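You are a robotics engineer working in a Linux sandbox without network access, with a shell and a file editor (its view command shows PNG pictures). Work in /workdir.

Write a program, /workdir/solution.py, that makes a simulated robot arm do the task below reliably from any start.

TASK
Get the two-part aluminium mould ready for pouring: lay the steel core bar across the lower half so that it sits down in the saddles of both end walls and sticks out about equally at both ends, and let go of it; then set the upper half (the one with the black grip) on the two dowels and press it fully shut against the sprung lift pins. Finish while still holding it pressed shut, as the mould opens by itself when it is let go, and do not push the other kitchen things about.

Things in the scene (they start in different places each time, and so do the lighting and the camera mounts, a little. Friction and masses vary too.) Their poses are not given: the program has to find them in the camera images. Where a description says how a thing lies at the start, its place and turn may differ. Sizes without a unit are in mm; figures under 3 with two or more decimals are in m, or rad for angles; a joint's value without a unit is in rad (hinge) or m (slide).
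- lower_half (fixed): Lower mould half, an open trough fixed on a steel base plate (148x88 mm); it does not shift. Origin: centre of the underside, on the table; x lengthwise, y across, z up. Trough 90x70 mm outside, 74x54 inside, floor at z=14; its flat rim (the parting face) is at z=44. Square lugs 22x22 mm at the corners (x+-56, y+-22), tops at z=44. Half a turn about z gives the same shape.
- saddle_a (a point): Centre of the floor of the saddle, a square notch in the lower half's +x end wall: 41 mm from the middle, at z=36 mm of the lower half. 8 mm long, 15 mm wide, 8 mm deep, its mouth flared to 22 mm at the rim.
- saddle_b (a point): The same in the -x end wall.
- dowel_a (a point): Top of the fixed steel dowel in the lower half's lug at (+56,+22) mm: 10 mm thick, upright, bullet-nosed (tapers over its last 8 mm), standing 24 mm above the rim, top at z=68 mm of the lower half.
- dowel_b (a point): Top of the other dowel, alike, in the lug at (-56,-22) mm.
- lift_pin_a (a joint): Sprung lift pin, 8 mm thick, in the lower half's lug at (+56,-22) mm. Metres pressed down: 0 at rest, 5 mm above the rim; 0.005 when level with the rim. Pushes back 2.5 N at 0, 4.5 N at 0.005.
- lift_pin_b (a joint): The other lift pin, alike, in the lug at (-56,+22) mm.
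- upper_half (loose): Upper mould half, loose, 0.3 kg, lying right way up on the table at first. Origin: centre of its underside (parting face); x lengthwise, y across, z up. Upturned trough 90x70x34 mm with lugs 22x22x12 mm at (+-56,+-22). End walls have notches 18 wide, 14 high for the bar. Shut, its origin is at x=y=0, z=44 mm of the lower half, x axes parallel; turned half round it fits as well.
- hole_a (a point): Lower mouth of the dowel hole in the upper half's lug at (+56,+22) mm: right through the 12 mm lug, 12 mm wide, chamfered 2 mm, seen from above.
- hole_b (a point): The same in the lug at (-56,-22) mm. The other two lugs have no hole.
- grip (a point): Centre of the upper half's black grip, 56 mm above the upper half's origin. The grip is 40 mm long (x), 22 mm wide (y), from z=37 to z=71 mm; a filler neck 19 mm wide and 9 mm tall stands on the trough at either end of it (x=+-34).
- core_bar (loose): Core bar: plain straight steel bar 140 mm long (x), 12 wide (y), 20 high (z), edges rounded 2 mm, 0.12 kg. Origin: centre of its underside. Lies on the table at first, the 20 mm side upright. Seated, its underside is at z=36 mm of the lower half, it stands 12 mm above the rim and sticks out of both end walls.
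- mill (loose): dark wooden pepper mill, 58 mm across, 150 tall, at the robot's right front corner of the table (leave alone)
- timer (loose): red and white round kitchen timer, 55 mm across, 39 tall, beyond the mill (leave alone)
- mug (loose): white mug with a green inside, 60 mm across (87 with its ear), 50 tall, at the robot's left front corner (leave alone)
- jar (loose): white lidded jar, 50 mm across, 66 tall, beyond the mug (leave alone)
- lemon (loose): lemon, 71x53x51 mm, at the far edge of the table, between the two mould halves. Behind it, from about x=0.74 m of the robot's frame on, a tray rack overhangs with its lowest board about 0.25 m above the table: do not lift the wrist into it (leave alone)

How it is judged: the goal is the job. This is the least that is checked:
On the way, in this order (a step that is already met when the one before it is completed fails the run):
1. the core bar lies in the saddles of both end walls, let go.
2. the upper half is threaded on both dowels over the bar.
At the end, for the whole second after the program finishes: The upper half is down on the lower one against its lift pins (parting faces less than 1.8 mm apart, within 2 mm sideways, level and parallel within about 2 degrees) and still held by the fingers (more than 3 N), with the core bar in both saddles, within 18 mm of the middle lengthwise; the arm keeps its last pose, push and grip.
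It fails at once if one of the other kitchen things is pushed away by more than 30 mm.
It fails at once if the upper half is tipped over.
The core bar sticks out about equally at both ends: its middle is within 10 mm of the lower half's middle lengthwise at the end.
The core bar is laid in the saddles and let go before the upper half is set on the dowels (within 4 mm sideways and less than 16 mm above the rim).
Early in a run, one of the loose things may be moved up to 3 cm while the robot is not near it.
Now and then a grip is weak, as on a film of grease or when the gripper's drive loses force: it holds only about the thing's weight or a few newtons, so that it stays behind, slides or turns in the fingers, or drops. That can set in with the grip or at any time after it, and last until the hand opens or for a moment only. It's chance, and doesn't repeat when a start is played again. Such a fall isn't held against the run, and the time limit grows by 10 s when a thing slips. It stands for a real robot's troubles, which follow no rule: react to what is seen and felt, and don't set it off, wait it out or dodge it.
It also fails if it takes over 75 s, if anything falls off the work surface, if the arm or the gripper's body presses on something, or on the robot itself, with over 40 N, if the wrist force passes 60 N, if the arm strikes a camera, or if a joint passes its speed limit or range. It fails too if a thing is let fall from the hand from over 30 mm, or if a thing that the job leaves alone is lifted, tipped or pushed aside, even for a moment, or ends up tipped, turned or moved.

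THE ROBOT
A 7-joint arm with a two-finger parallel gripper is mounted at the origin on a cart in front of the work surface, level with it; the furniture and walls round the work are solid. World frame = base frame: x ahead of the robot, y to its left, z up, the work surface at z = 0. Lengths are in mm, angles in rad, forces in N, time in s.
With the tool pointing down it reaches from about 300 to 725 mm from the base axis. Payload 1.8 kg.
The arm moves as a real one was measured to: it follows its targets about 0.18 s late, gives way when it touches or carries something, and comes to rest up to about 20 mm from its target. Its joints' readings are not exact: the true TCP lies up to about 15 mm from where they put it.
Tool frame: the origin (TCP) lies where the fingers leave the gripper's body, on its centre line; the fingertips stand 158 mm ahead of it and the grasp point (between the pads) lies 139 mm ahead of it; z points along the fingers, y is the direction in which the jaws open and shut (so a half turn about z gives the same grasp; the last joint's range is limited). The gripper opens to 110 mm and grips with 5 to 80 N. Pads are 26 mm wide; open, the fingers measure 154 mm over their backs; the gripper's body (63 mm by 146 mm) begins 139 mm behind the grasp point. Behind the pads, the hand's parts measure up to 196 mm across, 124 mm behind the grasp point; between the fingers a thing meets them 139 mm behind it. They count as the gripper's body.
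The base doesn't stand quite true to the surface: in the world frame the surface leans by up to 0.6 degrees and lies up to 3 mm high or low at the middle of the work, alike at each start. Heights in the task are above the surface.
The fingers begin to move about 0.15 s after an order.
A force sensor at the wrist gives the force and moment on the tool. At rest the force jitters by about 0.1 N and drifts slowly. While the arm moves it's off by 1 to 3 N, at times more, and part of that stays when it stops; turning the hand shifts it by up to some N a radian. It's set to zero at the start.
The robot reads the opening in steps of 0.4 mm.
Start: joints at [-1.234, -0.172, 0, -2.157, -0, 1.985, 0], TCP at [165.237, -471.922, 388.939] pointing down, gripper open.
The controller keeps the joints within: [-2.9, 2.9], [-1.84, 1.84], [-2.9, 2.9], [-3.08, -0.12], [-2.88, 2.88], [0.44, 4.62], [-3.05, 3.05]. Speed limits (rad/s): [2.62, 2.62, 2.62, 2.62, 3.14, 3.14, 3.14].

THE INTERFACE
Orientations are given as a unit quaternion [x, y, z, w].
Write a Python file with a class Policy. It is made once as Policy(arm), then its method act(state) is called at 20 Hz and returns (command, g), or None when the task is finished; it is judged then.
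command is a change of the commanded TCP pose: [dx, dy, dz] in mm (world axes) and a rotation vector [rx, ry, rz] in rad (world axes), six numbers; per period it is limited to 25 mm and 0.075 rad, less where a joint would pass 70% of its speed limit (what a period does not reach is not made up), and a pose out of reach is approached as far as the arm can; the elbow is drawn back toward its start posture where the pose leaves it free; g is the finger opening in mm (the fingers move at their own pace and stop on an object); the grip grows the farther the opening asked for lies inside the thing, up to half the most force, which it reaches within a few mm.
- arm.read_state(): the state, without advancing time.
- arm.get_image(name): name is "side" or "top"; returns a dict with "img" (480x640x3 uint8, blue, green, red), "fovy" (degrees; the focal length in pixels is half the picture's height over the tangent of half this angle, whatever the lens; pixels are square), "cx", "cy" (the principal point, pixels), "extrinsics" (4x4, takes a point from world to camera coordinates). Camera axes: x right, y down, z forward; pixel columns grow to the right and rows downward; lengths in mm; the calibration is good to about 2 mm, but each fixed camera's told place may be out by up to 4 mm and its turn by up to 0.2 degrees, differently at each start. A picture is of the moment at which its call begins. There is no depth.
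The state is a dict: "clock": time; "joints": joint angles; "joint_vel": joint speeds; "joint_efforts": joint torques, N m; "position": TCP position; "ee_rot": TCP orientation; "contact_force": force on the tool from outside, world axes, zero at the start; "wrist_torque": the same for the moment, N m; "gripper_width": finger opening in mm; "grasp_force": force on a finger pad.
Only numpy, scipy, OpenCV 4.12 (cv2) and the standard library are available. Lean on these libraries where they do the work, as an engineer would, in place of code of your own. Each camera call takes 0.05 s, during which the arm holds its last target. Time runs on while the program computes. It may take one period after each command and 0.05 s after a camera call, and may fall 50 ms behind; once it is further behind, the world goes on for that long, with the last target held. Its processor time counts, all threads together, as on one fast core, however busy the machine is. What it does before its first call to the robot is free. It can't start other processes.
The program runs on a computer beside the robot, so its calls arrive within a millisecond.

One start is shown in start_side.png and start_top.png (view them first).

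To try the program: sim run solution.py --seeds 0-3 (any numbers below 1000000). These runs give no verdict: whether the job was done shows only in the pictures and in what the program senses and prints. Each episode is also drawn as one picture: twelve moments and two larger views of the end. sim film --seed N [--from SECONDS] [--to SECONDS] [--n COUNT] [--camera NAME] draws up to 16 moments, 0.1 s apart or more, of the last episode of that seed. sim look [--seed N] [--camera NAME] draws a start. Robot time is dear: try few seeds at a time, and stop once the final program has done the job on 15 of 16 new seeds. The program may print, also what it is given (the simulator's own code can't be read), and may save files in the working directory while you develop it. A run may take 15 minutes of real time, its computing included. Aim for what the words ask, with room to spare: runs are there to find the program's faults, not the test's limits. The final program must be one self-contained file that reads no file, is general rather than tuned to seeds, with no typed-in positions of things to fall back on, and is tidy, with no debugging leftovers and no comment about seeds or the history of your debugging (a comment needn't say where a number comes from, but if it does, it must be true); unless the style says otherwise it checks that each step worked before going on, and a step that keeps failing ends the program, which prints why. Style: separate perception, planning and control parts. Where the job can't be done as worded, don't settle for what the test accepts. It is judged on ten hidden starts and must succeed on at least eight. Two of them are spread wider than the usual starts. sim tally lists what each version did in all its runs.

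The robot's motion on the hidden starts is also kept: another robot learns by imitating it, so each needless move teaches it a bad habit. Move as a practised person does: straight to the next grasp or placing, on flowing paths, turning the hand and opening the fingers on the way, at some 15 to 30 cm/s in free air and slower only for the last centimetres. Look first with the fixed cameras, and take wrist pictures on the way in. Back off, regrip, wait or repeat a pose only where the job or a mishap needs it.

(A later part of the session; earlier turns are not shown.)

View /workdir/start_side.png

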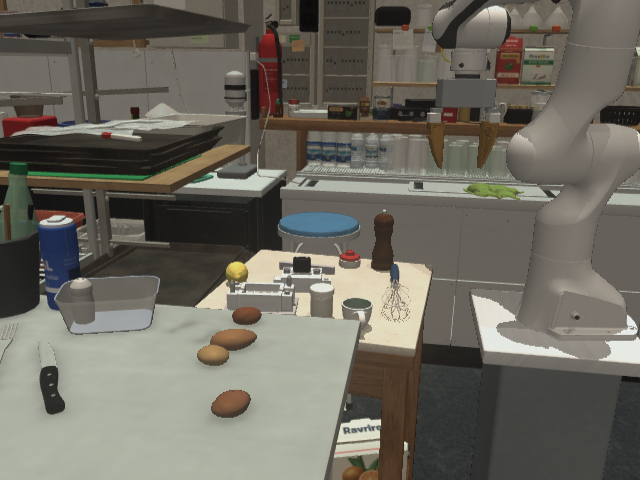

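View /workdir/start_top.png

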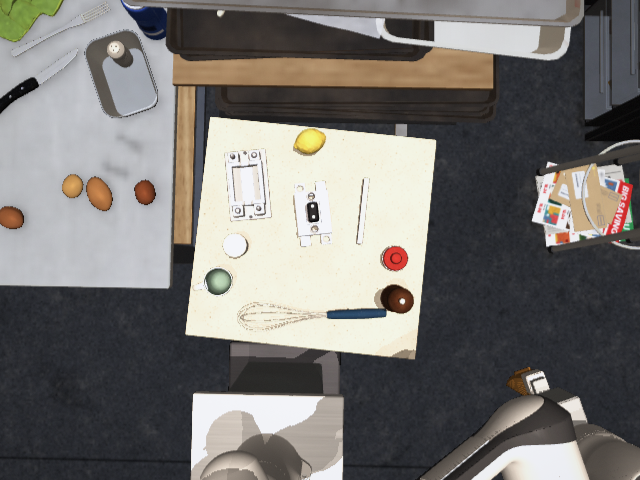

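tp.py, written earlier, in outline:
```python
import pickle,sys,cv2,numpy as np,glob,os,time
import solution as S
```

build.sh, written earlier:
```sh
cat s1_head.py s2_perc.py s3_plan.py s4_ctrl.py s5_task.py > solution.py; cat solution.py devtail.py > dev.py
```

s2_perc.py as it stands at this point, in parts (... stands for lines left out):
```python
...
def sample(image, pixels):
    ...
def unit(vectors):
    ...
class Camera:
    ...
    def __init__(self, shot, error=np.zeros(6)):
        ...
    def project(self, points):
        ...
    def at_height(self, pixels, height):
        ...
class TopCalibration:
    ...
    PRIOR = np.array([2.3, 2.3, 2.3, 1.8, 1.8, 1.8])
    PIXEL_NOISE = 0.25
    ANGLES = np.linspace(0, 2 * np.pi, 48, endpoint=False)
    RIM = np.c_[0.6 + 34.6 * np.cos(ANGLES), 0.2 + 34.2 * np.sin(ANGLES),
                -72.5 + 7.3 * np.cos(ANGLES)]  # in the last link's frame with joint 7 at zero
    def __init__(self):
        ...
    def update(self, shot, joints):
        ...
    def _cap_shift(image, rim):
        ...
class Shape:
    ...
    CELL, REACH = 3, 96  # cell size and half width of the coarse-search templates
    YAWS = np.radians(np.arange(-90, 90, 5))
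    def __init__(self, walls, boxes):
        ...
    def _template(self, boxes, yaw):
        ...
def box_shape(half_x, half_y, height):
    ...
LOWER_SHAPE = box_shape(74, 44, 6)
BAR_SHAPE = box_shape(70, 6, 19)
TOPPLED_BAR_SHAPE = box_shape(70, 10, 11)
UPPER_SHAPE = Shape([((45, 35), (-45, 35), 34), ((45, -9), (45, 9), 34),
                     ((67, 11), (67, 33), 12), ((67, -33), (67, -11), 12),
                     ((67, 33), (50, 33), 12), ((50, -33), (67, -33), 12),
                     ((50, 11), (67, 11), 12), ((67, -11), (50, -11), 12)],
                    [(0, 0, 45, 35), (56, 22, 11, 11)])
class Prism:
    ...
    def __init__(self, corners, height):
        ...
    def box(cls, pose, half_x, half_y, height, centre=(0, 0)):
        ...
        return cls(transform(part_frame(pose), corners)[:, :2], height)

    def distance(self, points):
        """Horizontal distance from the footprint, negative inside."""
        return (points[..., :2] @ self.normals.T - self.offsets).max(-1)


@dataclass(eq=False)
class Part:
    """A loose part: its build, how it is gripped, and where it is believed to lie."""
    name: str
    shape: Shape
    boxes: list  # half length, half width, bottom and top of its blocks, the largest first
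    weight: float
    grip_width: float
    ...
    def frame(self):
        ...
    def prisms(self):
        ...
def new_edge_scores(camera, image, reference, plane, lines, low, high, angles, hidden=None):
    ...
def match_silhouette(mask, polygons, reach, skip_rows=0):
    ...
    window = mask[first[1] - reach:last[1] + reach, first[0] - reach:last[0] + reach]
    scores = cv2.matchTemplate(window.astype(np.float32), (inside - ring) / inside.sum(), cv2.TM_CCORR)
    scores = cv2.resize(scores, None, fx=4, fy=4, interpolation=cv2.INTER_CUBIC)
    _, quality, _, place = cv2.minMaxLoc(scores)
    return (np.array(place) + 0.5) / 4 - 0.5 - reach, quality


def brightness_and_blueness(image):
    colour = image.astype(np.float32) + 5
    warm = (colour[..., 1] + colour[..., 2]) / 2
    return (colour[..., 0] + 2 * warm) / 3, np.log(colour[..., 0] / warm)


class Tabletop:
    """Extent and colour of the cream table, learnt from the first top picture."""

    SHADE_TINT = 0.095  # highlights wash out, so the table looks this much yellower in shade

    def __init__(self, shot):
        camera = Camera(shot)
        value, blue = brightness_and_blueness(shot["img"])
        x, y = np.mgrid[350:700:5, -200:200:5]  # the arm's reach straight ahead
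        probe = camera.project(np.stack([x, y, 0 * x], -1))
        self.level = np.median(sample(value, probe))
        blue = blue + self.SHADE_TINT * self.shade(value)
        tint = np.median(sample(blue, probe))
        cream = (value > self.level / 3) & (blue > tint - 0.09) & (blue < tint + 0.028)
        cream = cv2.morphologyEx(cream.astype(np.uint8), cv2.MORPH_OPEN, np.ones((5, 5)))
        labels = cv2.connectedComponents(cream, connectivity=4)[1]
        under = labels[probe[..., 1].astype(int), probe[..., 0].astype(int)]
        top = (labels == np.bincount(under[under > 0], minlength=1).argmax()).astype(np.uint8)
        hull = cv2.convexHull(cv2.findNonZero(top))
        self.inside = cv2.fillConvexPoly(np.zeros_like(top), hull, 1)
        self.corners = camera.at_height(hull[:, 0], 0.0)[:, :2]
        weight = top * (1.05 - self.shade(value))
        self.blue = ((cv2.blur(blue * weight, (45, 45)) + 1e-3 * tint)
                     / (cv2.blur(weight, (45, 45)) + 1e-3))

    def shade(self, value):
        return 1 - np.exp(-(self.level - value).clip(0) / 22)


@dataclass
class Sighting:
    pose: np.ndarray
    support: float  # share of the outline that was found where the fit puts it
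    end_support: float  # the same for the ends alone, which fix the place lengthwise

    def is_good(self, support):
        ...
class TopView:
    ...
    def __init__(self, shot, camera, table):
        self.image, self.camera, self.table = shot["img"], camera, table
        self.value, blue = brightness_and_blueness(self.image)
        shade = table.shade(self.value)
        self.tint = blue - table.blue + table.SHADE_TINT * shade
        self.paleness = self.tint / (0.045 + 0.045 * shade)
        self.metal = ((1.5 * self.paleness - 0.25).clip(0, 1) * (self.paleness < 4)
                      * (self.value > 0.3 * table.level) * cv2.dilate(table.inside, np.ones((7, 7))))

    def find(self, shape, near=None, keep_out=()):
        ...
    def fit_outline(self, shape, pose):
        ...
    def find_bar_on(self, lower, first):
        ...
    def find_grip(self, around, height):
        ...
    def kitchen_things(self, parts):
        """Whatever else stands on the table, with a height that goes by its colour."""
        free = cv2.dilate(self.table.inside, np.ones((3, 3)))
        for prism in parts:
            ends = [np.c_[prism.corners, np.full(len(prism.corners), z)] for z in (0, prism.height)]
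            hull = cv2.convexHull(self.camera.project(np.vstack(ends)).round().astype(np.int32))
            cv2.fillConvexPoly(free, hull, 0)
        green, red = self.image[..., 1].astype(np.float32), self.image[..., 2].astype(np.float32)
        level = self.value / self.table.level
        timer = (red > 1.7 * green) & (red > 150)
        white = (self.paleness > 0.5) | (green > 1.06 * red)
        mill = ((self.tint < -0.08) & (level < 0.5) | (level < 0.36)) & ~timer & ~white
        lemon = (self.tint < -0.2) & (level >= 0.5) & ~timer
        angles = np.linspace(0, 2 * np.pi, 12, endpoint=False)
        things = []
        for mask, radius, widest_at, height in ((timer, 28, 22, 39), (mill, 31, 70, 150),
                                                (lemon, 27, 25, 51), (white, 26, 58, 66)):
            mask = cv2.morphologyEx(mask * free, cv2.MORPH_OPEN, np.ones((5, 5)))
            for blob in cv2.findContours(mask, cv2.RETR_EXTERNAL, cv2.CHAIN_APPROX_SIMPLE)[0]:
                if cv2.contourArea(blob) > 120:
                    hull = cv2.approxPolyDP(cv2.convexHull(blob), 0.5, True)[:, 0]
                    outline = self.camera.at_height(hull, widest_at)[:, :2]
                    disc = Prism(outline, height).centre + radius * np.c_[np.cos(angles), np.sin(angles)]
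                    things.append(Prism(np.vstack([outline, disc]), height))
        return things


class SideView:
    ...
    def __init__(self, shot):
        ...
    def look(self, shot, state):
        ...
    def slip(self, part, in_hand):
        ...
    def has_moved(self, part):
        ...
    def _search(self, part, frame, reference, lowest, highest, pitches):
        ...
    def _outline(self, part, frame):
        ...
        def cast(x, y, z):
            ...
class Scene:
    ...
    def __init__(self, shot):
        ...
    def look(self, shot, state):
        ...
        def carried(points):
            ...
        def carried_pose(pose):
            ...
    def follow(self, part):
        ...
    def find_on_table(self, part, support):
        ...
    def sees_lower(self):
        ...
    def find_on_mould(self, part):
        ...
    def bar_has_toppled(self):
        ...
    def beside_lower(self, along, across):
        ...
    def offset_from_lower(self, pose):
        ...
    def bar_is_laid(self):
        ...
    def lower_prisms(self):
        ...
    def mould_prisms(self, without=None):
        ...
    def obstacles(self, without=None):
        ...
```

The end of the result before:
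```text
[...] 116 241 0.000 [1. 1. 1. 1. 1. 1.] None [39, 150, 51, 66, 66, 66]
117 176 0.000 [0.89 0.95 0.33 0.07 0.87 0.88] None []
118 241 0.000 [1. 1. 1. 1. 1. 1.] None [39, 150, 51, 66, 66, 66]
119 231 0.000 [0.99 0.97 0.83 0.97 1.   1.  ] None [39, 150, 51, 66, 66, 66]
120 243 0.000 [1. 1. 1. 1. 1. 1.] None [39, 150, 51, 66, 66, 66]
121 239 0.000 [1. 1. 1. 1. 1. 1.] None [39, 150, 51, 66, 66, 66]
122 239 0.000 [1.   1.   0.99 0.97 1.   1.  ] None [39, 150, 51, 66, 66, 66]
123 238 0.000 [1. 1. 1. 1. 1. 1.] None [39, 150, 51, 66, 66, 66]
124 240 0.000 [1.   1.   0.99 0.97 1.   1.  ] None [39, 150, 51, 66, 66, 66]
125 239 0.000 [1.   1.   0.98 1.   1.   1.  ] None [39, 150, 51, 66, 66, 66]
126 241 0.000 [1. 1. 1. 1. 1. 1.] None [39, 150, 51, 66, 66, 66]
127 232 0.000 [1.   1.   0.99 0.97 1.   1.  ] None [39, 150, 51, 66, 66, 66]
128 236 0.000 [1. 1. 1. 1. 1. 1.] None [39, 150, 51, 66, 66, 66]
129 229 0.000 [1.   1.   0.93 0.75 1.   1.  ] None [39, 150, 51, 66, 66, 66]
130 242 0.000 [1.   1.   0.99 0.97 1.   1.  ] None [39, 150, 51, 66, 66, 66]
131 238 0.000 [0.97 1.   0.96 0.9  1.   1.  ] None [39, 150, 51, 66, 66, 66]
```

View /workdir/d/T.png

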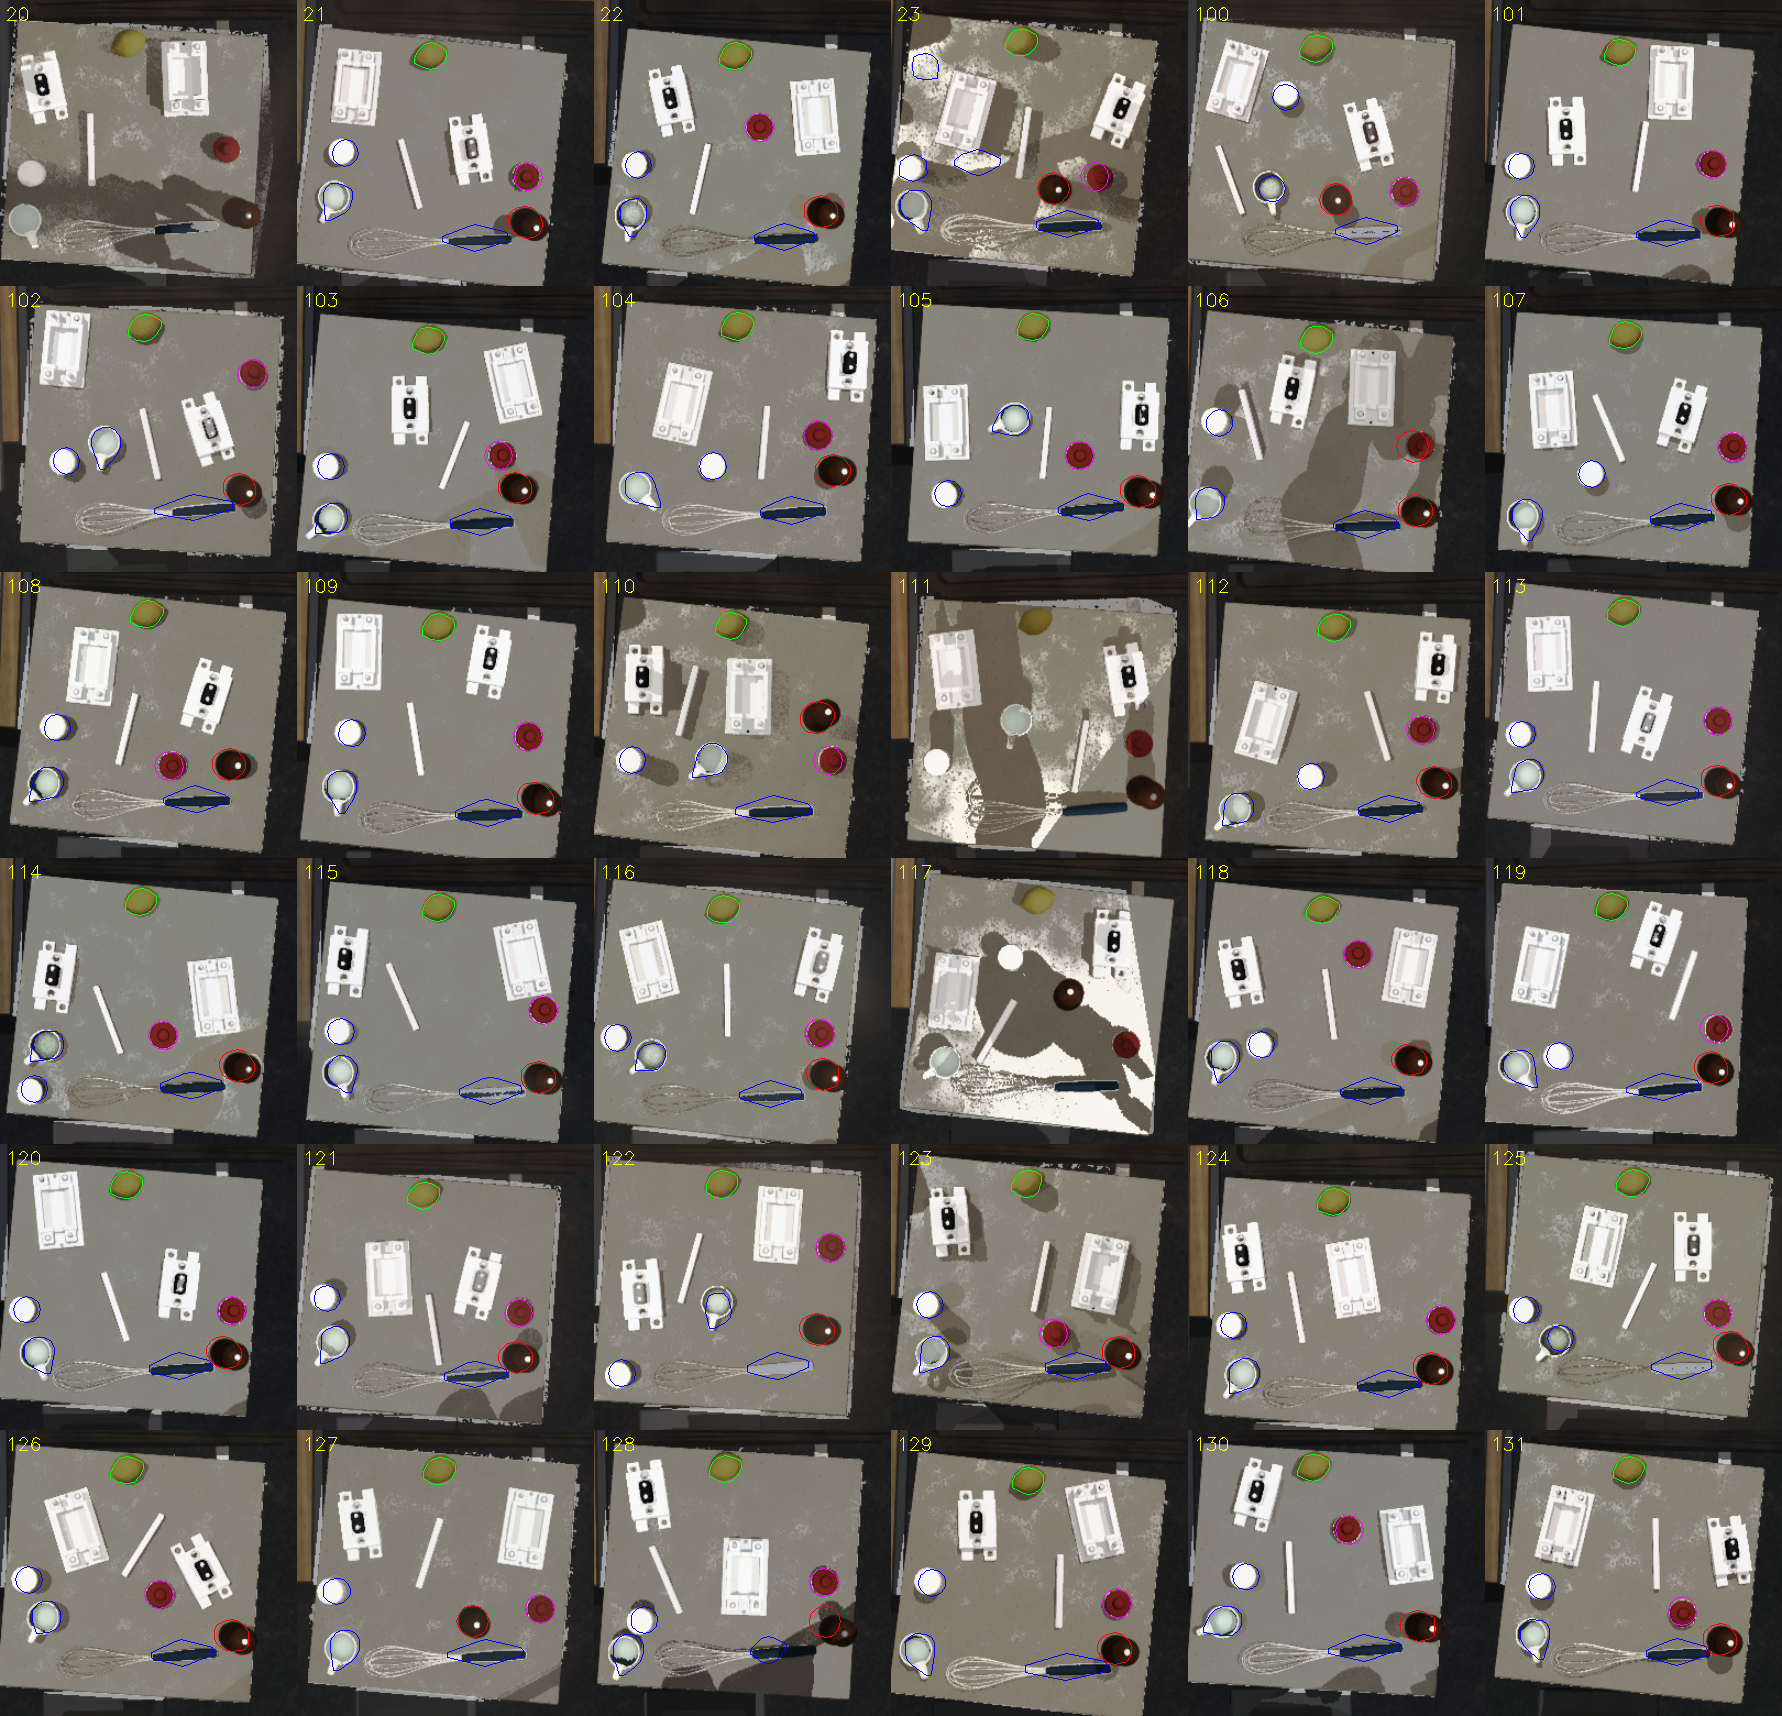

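```bash
cd /workdir && cat > tq.py <<'E'
from tp import *
A=[];B=[]
for k,c in shots():
    if k not in (20,23,111,117,106,110,123,128,129,119,0,3): continue
    cam=S.Camera(c);val,bl=S.brightness_and_blueness(c['img'])
    x,y=np.mgrid[320:690:1.5,-250:130:1.5];p=cam.project(np.stack([x,y,0*x],-1)).round().astype(int)
    v=val[p[...,1],p[...,0]].ravel();b=bl[p[...,1],p[...,0]].ravel()
    H=np.histogram2d(-b,v,bins=[300,130],range=[[-.15,.45],[0,262]])[0]
    im=cv2.applyColorMap((np.log1p(H)*42).clip(0,255).astype(np.uint8),cv2.COLORMAP_INFERNO);im=cv2.resize(im,(290,400),interpolation=0)
    for g in np.arange(-.1,.45,.1): im[int((g+.15)/.6*400),::4]=255
    for g in range(50,260,50): im[::4,int(g/262*290)]=255
    cv2.putText(im,str(k),(5,20),0,.6,(0,255,255));A.append(np.vstack([im,c['img'][100:390,180:470]]))
cv2.imwrite('d/T.png',np.vstack([np.hstack(A[i:i+6]) for i in range(0,len(A),6)]))
E
python3 tq.py
```

View /workdir/d/T.png

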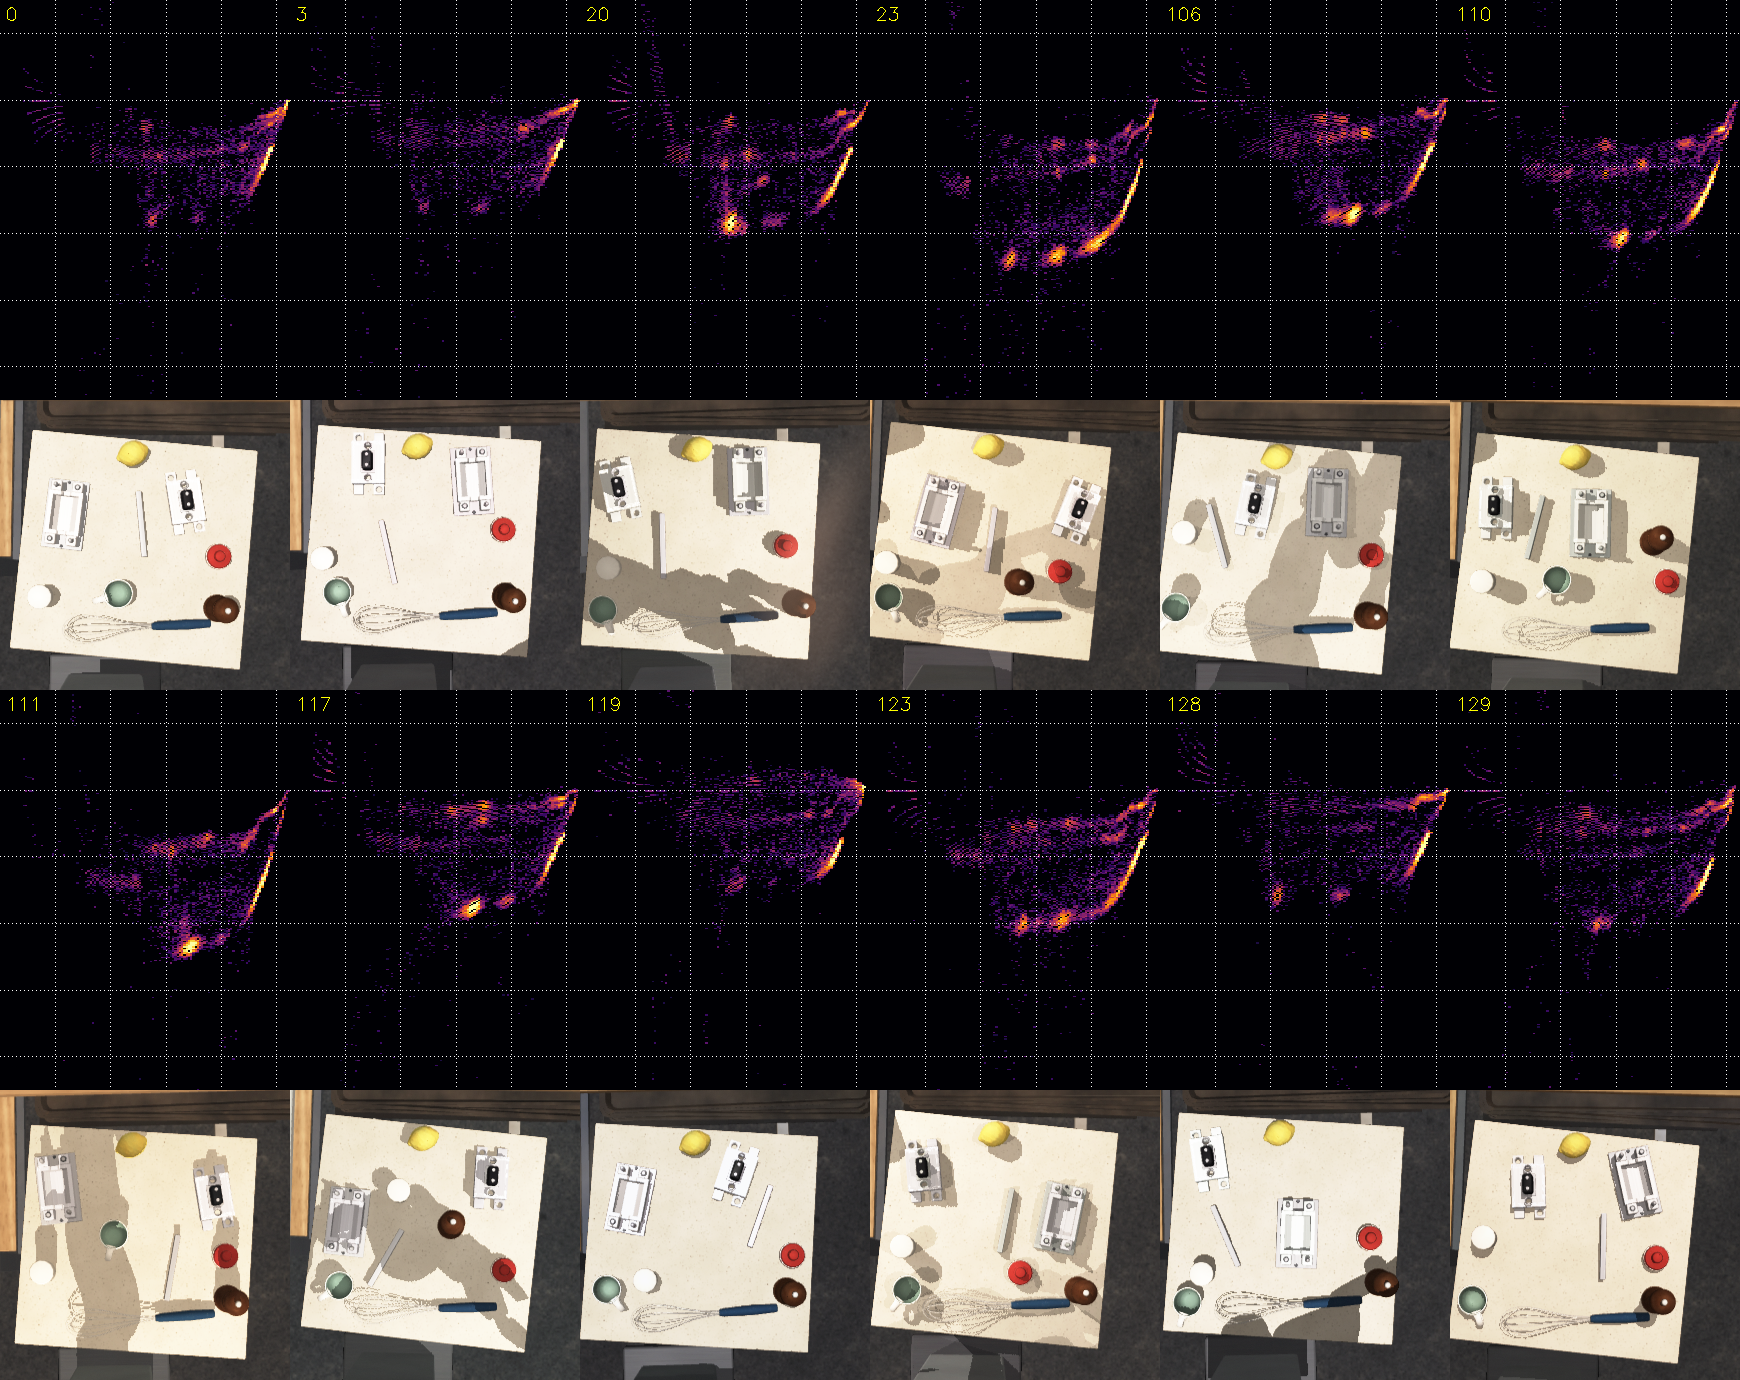

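```bash
cd /workdir && cat > tr.py <<'E'
from tp import *
from scipy.optimize import least_squares
D=[]
for k,c in shots():
    cam=S.Camera(c);val,bl=S.brightness_and_blueness(c['img'])
    x,y=np.mgrid[320:690:2,-250:130:2];p=cam.project(np.stack([x,y,0*x],-1)).round().astype(int)
    v=val[p[...,1],p[...,0]].ravel();b=bl[p[...,1],p[...,0]].ravel()
    ch=b/(1-np.exp(-(260-v.clip(0,248))/27));m=np.median(ch);ok=(abs(ch-m)<.05)&(v>80)&(v<249)
    rows=[(np.median(v[s]),np.median(b[s])) for lo in range(80,250,4) for s in [ok&(v>=lo)&(v<lo+4)] if s.sum()>150]
    D.append((k,np.array(rows),np.percentile(v[ok],[50,99])))
def f(v,p): return 1-np.exp(-((260-v)/p[0])**p[1])
def res(p,show=0):
    R=[]
    for k,r,pc in D:
        ch=r[:,1]/f(r[:,0],p);R+=list(ch-np.median(ch))
        if show and r[0,0]<200:print(k,pc,'%.3f'%np.median(ch),[(int(a),int(b*1e3)) for a,b in zip(r[:,0],ch-np.median(ch))])
    return R
o=least_squares(res,[27,1.]);print(o.x,np.std(o.fun));res(o.x,1);print(max(d[2][1] for d in D))
E
python3 tr.py
```

```text
[26.88  1.22] 0.007103836953333409
0 [241.   245.33] -0.179 [(138, 0), (226, 0), (230, 0), (234, -4), (238, -3), (242, 0), (244, -5)]
1 [239.33 243.67] -0.245 [(146, -2), (226, 0), (230, 2), (235, -1), (238, 0), (241, 0), (244, 1)]
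2 [236.67 245.  ] -0.200 [(131, -8), (133, -3), (137, 0), (222, 3), (226, 0), (230, -1), (234, 1), (238, 2), (241, 3), (244, -3)]
6 [243. 245.] -0.121 [(190, -23), (193, -17), (230, 0), (234, 0), (238, -9), (242, 3), (244, 13)]
9 [240.33 243.67] -0.187 [(162, -5), (165, -3), (226, 4), (230, 0), (234, 0), (239, -1), (241, 13), (244, 20)]
10 [239.67 244.33] -0.208 [(165, -3), (193, 2), (226, 1), (230, 0), (234, -1), (238, 0), (241, -1), (244, 1)]
11 [240.   248.33] -0.180 [(158, 0), (162, 0), (165, 3), (226, -2), (230, -1), (234, 2), (238, 3), (241, 4), (245, -6), (248, -22)]
13 [242.   245.67] -0.163 [(194, 0), (218, 3), (221, -1), (226, 1), (229, 4), (234, -1), (238, 0), (242, 1), (244, -4)]
14 [238.33 244.33] -0.201 [(134, -6), (137, -3), (141, 0), (226, 0), (230, -2), (234, 0), (238, 3), (241, 0), (244, 0)]
16 [233.   237.33] -0.262 [(153, -8), (218, 1), (222, 0), (226, -2), (230, 0), (233, 0), (236, 9)]
20 [228.   244.67] -0.184 [(126, 1), (130, 0), (134, 0), (137, 1), (141, 0), (145, -2), (218, -1), (222, -3), (226, -4), (230, 1), (233, 2), (237, 1), (241, 3), (244, 0)]
21 [242.   246.67] -0.164 [(146, 0), (154, -1), (158, 0), (161, 0), (230, 5), (234, 4), (238, 4), (242, 8), (244, -3)]
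23 [224.   244.33] -0.235 [(123, -9), (126, -3), (129, 0), (162, -3), (166, -2), (169, 0), (173, 2), (190, 2), (194, 2), (197, 2), (202, 0), (205, 0), (209, 0), (213, 3), (218, 0), (221, 1), (226, -5), (230, 0), (233, 1), (238, -1), (241, -2), (244, -2)]
100 [240.   244.33] -0.223 [(162, -8), (166, -4), (169, 0), (218, 1), (222, 1), (226, 0), (230, 4), (234, 0), (238, -3), (241, 4), (244, 20)]
101 [242. 246.] -0.177 [(158, 0), (226, -1), (230, 0), (234, 0), (238, 0), (242, 0), (244, -6)]
102 [236.33 242.67] -0.160 [(134, -4), (136, 0), (222, -1), (226, -3), (230, 0), (234, 0), (237, 4), (241, 6)]
103 [243.67 246.67] -0.152 [(162, 2), (218, -7), (222, -10), (226, -6), (230, 0), (233, 3), (238, 0), (243, -1), (245, 2)]
106 [234.67 246.33] -0.174 [(150, 0), (153, 0), (157, 1), (161, 2), (166, 0), (170, -2), (174, 0), (177, 4), (180, 7), (226, -3), (230, -2), (234, 0), (238, 1), (242, 0), (244, -3)]
107 [240.   243.33] -0.159 [(170, -17), (173, -13), (230, 6), (234, -6), (238, 6), (241, 21)]
108 [237.   242.67] -0.175 [(130, -2), (133, 1), (222, 0), (226, -2), (230, -1), (234, 0), (238, 4), (240, 10)]
110 [227.   241.33] -0.209 [(150, -2), (154, 0), (157, 3), (214, 0), (218, -1), (222, 0), (226, 0), (229, 2), (234, 1), (237, 5), (241, 2)]
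111 [230.67 243.67] -0.241 [(162, 1), (166, 0), (170, 2), (173, 4), (177, 6), (226, -2), (230, 0), (234, 0), (238, 0), (241, -5), (244, -1)]
112 [235. 241.] -0.198 [(158, -3), (162, 0), (164, 3), (222, -1), (226, -3), (230, -3), (234, 0), (237, 4), (240, 2)]
117 [230.33 246.67] -0.179 [(154, -4), (158, -3), (162, -1), (165, 2), (169, 6), (194, 5), (197, 5), (226, -1), (230, -1), (234, 0), (238, 3), (241, 5), (245, -11)]
118 [242.   245.33] -0.173 [(165, 3), (218, -3), (222, -4), (225, -1), (229, 1), (234, 0), (239, -1), (242, 5), (244, 3)]
121 [239.33 244.67] -0.156 [(157, -1), (161, 7), (190, 3), (226, -4), (230, -3), (234, 0), (238, 3), (241, 6), (244, -1)]
122 [239. 244.] -0.195 [(161, 7), (226, -2), (230, 0), (234, 0), (238, 0), (241, 2), (244, -2)]
123 [238.33 247.33] -0.199 [(134, -7), (138, 0), (140, 0), (166, 0), (170, 0), (173, 3), (177, 2), (181, 8), (202, 2), (210, 2), (214, 0), (218, 0), (222, -2), (225, 0), (230, -1), (234, 1), (238, 0), (241, 0), (245, -8), (248, -23)]
125 [239.33 243.33] -0.223 [(150, -13), (226, 5), (230, 0), (235, -9), (238, 0), (241, 11)]
126 [241.67 246.  ] -0.192 [(162, -2), (165, 0), (226, 0), (230, 0), (234, -1), (238, -1), (242, 0), (244, 1)]
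128 [237.   242.67] -0.157 [(102, 0), (105, 0), (108, 1), (162, -1), (226, -4), (230, 0), (234, 1), (237, 9), (241, 12)]
129 [230.   236.33] -0.195 [(130, -8), (133, -5), (214, 3), (218, 1), (222, 0), (226, -3), (230, 0), (233, 5), (236, 7)]
130 [243.33 247.  ] -0.137 [(154, -5), (158, -1), (161, 2), (166, 0), (202, 2), (205, 4), (222, 0), (225, 0), (230, 0), (234, 4), (238, 5), (242, 0), (245, -6)]
131 [238.33 242.33] -0.205 [(146, -3), (149, 0), (153, 0), (226, 0), (230, 0), (234, 0), (238, 0), (240, 13)]
248.3333282470703
```

```bash
cd /workdir && cp s2_perc.py s2_old.py && python3 - <<'E'
s=open('s2_perc.py').read()
a=s.index("def brightness_and_blueness"); b=s.index("@dataclass\nclass Sighting")
s=s[:a]+'''def brightness_and_blueness(image):
    """Blueness is the same in light and shade: it allows for the camera washing out highlights."""
    colour = image.astype(np.float32) + 5
    warm = (colour[..., 1] + colour[..., 2]) / 2
    value = (colour[..., 0] + 2 * warm) / 3
    saturation = 1 - np.exp(-((260 - value.clip(0, 247)) / 26.9) ** 1.22)
    return value, np.log(colour[..., 0] / warm) / saturation


class Tabletop:
    """Extent, colour and brightness of the cream table, learnt from the first top picture."""

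    def __init__(self, shot):
        camera = Camera(shot)
        value, blue = brightness_and_blueness(shot["img"])
        x, y = np.mgrid[350:700:5, -200:200:5]  # the arm's reach straight ahead
        probe = camera.project(np.stack([x, y, 0 * x], -1))
        self.level = np.percentile(sample(value, probe), 75)
        cream = (value > 0.38 * self.level) & (np.abs(blue - np.median(sample(blue, probe))) < 0.04)
        cream = cv2.morphologyEx(cream.astype(np.uint8), cv2.MORPH_CLOSE, np.ones((3, 3)))
        cream = cv2.morphologyEx(cream, cv2.MORPH_OPEN, np.ones((7, 7)))
        labels = cv2.connectedComponents(cream, connectivity=4)[1]
        under = labels[probe[..., 1].astype(int), probe[..., 0].astype(int)]
        top = labels == np.bincount(under[under > 0], minlength=1).argmax()
        hull = cv2.convexHull(cv2.findNonZero(top.astype(np.uint8)))
        self.inside = cv2.fillConvexPoly(np.zeros_like(cream), hull, 1)
        self.corners = camera.at_height(hull[:, 0], 0.0)[:, :2]
        self.blue = np.median(blue[top])


'''+s[b:]
s=s.replace('''        shade = table.shade(self.value)
        self.tint = blue - table.blue + table.SHADE_TINT * shade
        self.paleness = self.tint / (0.045 + 0.045 * shade)
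        self.metal = ((1.5 * self.paleness - 0.25).clip(0, 1) * (self.paleness < 4)
''','''        self.tint = blue - table.blue
        self.metal = ((16 * self.tint - 0.35).clip(0, 1) * (self.tint < 0.4)
''')
s=s.replace("white = (self.paleness > 0.5)","white = (self.tint > 0.05)")
open('s2_perc.py','w').write(s)
E
sh build.sh; OMP_NUM_THREADS=1 python3 tp.py
```

View /workdir/d/T.png

```text
0 243 0.000 [1. 1. 1. 1. 1. 1.] [0.03 0.11 0.02] [39, 150, 51, 66, 66, 66, 66]
1 240 0.000 [1. 1. 1. 1. 1. 1.] [0.08 0.31 0.47] [39, 150, 51, 66, 66, 66]
2 241 0.000 [1. 1. 1. 1. 1. 1.] [0.09 0.04 0.02] [39, 150, 51, 66, 66, 66]
3 244 0.000 [1.   1.   0.99 1.   1.   1.  ] [0.06 0.27 0.04] [39, 150, 51, 66, 66, 66]
4 245 0.000 [1. 1. 1. 1. 1. 1.] [0.05 0.04 0.11] [39, 150, 51, 66, 66, 66]
5 243 0.000 [1.   1.   0.97 0.97 1.   1.  ] [0.08 0.14 0.21] [39, 150, 51, 66, 66, 66]
6 244 0.000 [1. 1. 1. 1. 1. 1.] [0.24 0.34 0.37] [39, 150, 51, 66, 66, 66]
7 244 0.000 [1. 1. 1. 1. 1. 1.] [0.04 0.04 0.02] [39, 150, 51, 66, 66, 66]
8 241 0.000 [1.   1.   0.99 0.95 1.   1.  ] [0.08 0.09 0.22] [39, 150, 51, 66, 66, 66]
9 242 0.000 [1.   1.   0.96 0.9  1.   1.  ] [0.1  0.06 0.1 ] [39, 150, 51, 66, 66, 66]
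10 241 0.000 [1. 1. 1. 1. 1. 1.] [0.13 0.33 0.15] [39, 150, 51, 66, 66, 66]
11 244 0.000 [1. 1. 1. 1. 1. 1.] [0.32 0.16 0.06] [39, 150, 51, 66, 66, 66]
12 244 0.000 [1.   1.   0.99 0.95 1.   1.  ] [0.02 0.05 0.03] [39, 150, 51, 66, 66, 66]
13 243 0.000 [1.   1.   0.99 0.97 1.   1.  ] [0.05 0.05 0.02] [39, 150, 51, 66, 66, 66]
14 240 0.000 [1.   1.   0.99 0.97 1.   1.  ] [0.19 0.08 0.14] [39, 150, 51, 66, 66, 66]
15 244 0.000 [1. 1. 1. 1. 1. 1.] [0.09 0.18 0.12] [39, 150, 51, 66, 66, 66]
16 235 0.000 [1.   1.   0.99 0.95 1.   1.  ] [0.04 0.3  0.16] [39, 150, 51, 66, 66, 66]
17 244 0.000 [1.   1.   0.99 0.95 1.   1.  ] [0.04 0.06 0.04] [39, 150, 51, 66, 66, 66]
20 234 0.000 [1. 1. 1. 1. 1. 1.] [0.55 0.03 0.55] [39, 150, 51, 66, 66, 66, 66]
21 243 0.000 [1. 1. 1. 1. 1. 1.] [0.07 0.09 0.05] [39, 150, 51, 66, 66, 66]
22 244 0.000 [1. 1. 1. 1. 1. 1.] [0.05 0.04 0.02] [39, 150, 51, 66, 66, 66]
23 236 0.000 [1. 1. 1. 1. 1. 1.] [0.14 0.29 0.55] [39, 150, 51, 66, 66, 66]
100 242 0.000 [1.   1.   0.99 0.97 1.   1.  ] [0.03 0.25 0.2 ] [39, 150, 51, 66, 66, 66]
101 243 0.000 [1. 1. 1. 1. 1. 1.] [0.06 0.12 0.05] [39, 150, 51, 66, 66, 66]
102 239 0.000 [1. 1. 1. 1. 1. 1.] [0.3  0.22 0.23] [39, 150, 51, 66, 66, 66]
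103 245 0.000 [1. 1. 1. 1. 1. 1.] [0.02 0.11 0.04] [39, 150, 51, 66, 66, 66]
104 239 0.000 [1. 1. 1. 1. 1. 1.] [0.07 0.11 0.12] [39, 150, 51, 66, 66, 66]
105 244 0.000 [1. 1. 1. 1. 1. 1.] [0.03 0.08 0.02] [39, 150, 51, 66, 66, 66]
106 241 0.000 [1. 1. 1. 1. 1. 1.] [0.23 0.53 0.13] [150, 150, 51, 66, 66, 66]
107 242 0.000 [1. 1. 1. 1. 1. 1.] [0.14 0.06 0.03] [39, 150, 51, 66, 66, 66]
108 239 0.000 [1. 1. 1. 1. 1. 1.] [0.1  0.22 0.08] [39, 150, 51, 66, 66, 66]
109 244 0.000 [1. 1. 1. 1. 1. 1.] [0.03 0.09 0.06] [39, 150, 51, 66, 66, 66]
110 235 0.000 [1.   1.   0.99 0.97 1.   1.  ] [0.66 0.12 0.13] [39, 150, 51, 66, 66, 66, 66]
111 236 0.000 [1.   1.   0.99 0.97 1.   1.  ] [  0.29   0.16 297.59] [150, 150, 51, 66, 66, 66]
112 237 0.000 [1. 1. 1. 1. 1. 1.] [0.13 0.08 0.1 ] [39, 150, 51, 66, 66, 66]
113 244 0.000 [1. 1. 1. 1. 1. 1.] [0.05 0.05 0.05] [39, 150, 51, 66, 66, 66]
114 245 0.000 [1.   1.   0.99 0.97 1.   1.  ] [0.38 0.26 0.13] [39, 51, 66, 66]
115 244 0.000 [1.   1.   0.99 0.97 1.   1.  ] [0.09 0.09 0.29] [39, 150, 51, 66, 66, 66]
116 243 0.000 [1. 1. 1. 1. 1. 1.] [0.09 0.11 0.14] [39, 150, 51, 66, 66, 66]
117 236 0.000 [1. 1. 1. 1. 1. 1.] [  0.15 327.18   0.15] [150, 150, 51, 66, 66, 66]
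118 243 0.000 [1. 1. 1. 1. 1. 1.] [0.06 0.11 0.03] [39, 150, 51, 66, 66, 66]
119 233 0.000 [1. 1. 1. 1. 1. 1.] [0.13 0.26 0.18] [39, 150, 51, 66, 66, 66]
120 244 0.000 [1. 1. 1. 1. 1. 1.] [0.06 0.1  0.1 ] [39, 150, 51, 66, 66, 66]
121 241 0.000 [1. 1. 1. 1. 1. 1.] [0.17 0.14 0.18] [39, 150, 150, 51, 66, 66, 66, 66]
122 241 0.000 [1.   1.   0.99 0.97 1.   1.  ] [0.07 0.11 0.05] [39, 150, 51, 66, 66, 66]
123 244 0.000 [1. 1. 1. 1. 1. 1.] [0.05 0.1  0.15] [39, 150, 51, 66, 66, 66, 66]
124 242 0.000 [1.   1.   0.99 0.97 1.   1.  ] [0.06 0.12 0.01] [39, 150, 51, 66, 66, 66]
125 241 0.000 [1. 1. 1. 1. 1. 1.] [0.07 0.22 0.22] [39, 150, 51, 66, 66, 66]
126 243 0.000 [1. 1. 1. 1. 1. 1.] [0.03 0.04 0.02] [39, 150, 51, 66, 66, 66]
127 234 0.000 [1. 1. 1. 1. 1. 1.] [0.18 0.11 0.06] [39, 150, 51, 66, 66, 66]
128 239 0.000 [1. 1. 1. 1. 1. 1.] [0.17 0.1  0.19] [39, 150, 51, 66, 66, 66, 66]
129 233 0.000 [1. 1. 1. 1. 1. 1.] [0.27 0.11 0.25] [39, 150, 51, 66, 66, 66]
130 244 0.000 [1.   1.   0.99 0.97 1.   1.  ] [0.08 0.11 0.05] [39, 150, 51, 66, 66, 66]
131 240 0.000 [1.   1.   0.99 0.97 1.   1.  ] [0.08 0.06 0.02] [39, 150, 51, 66, 66, 66]
```

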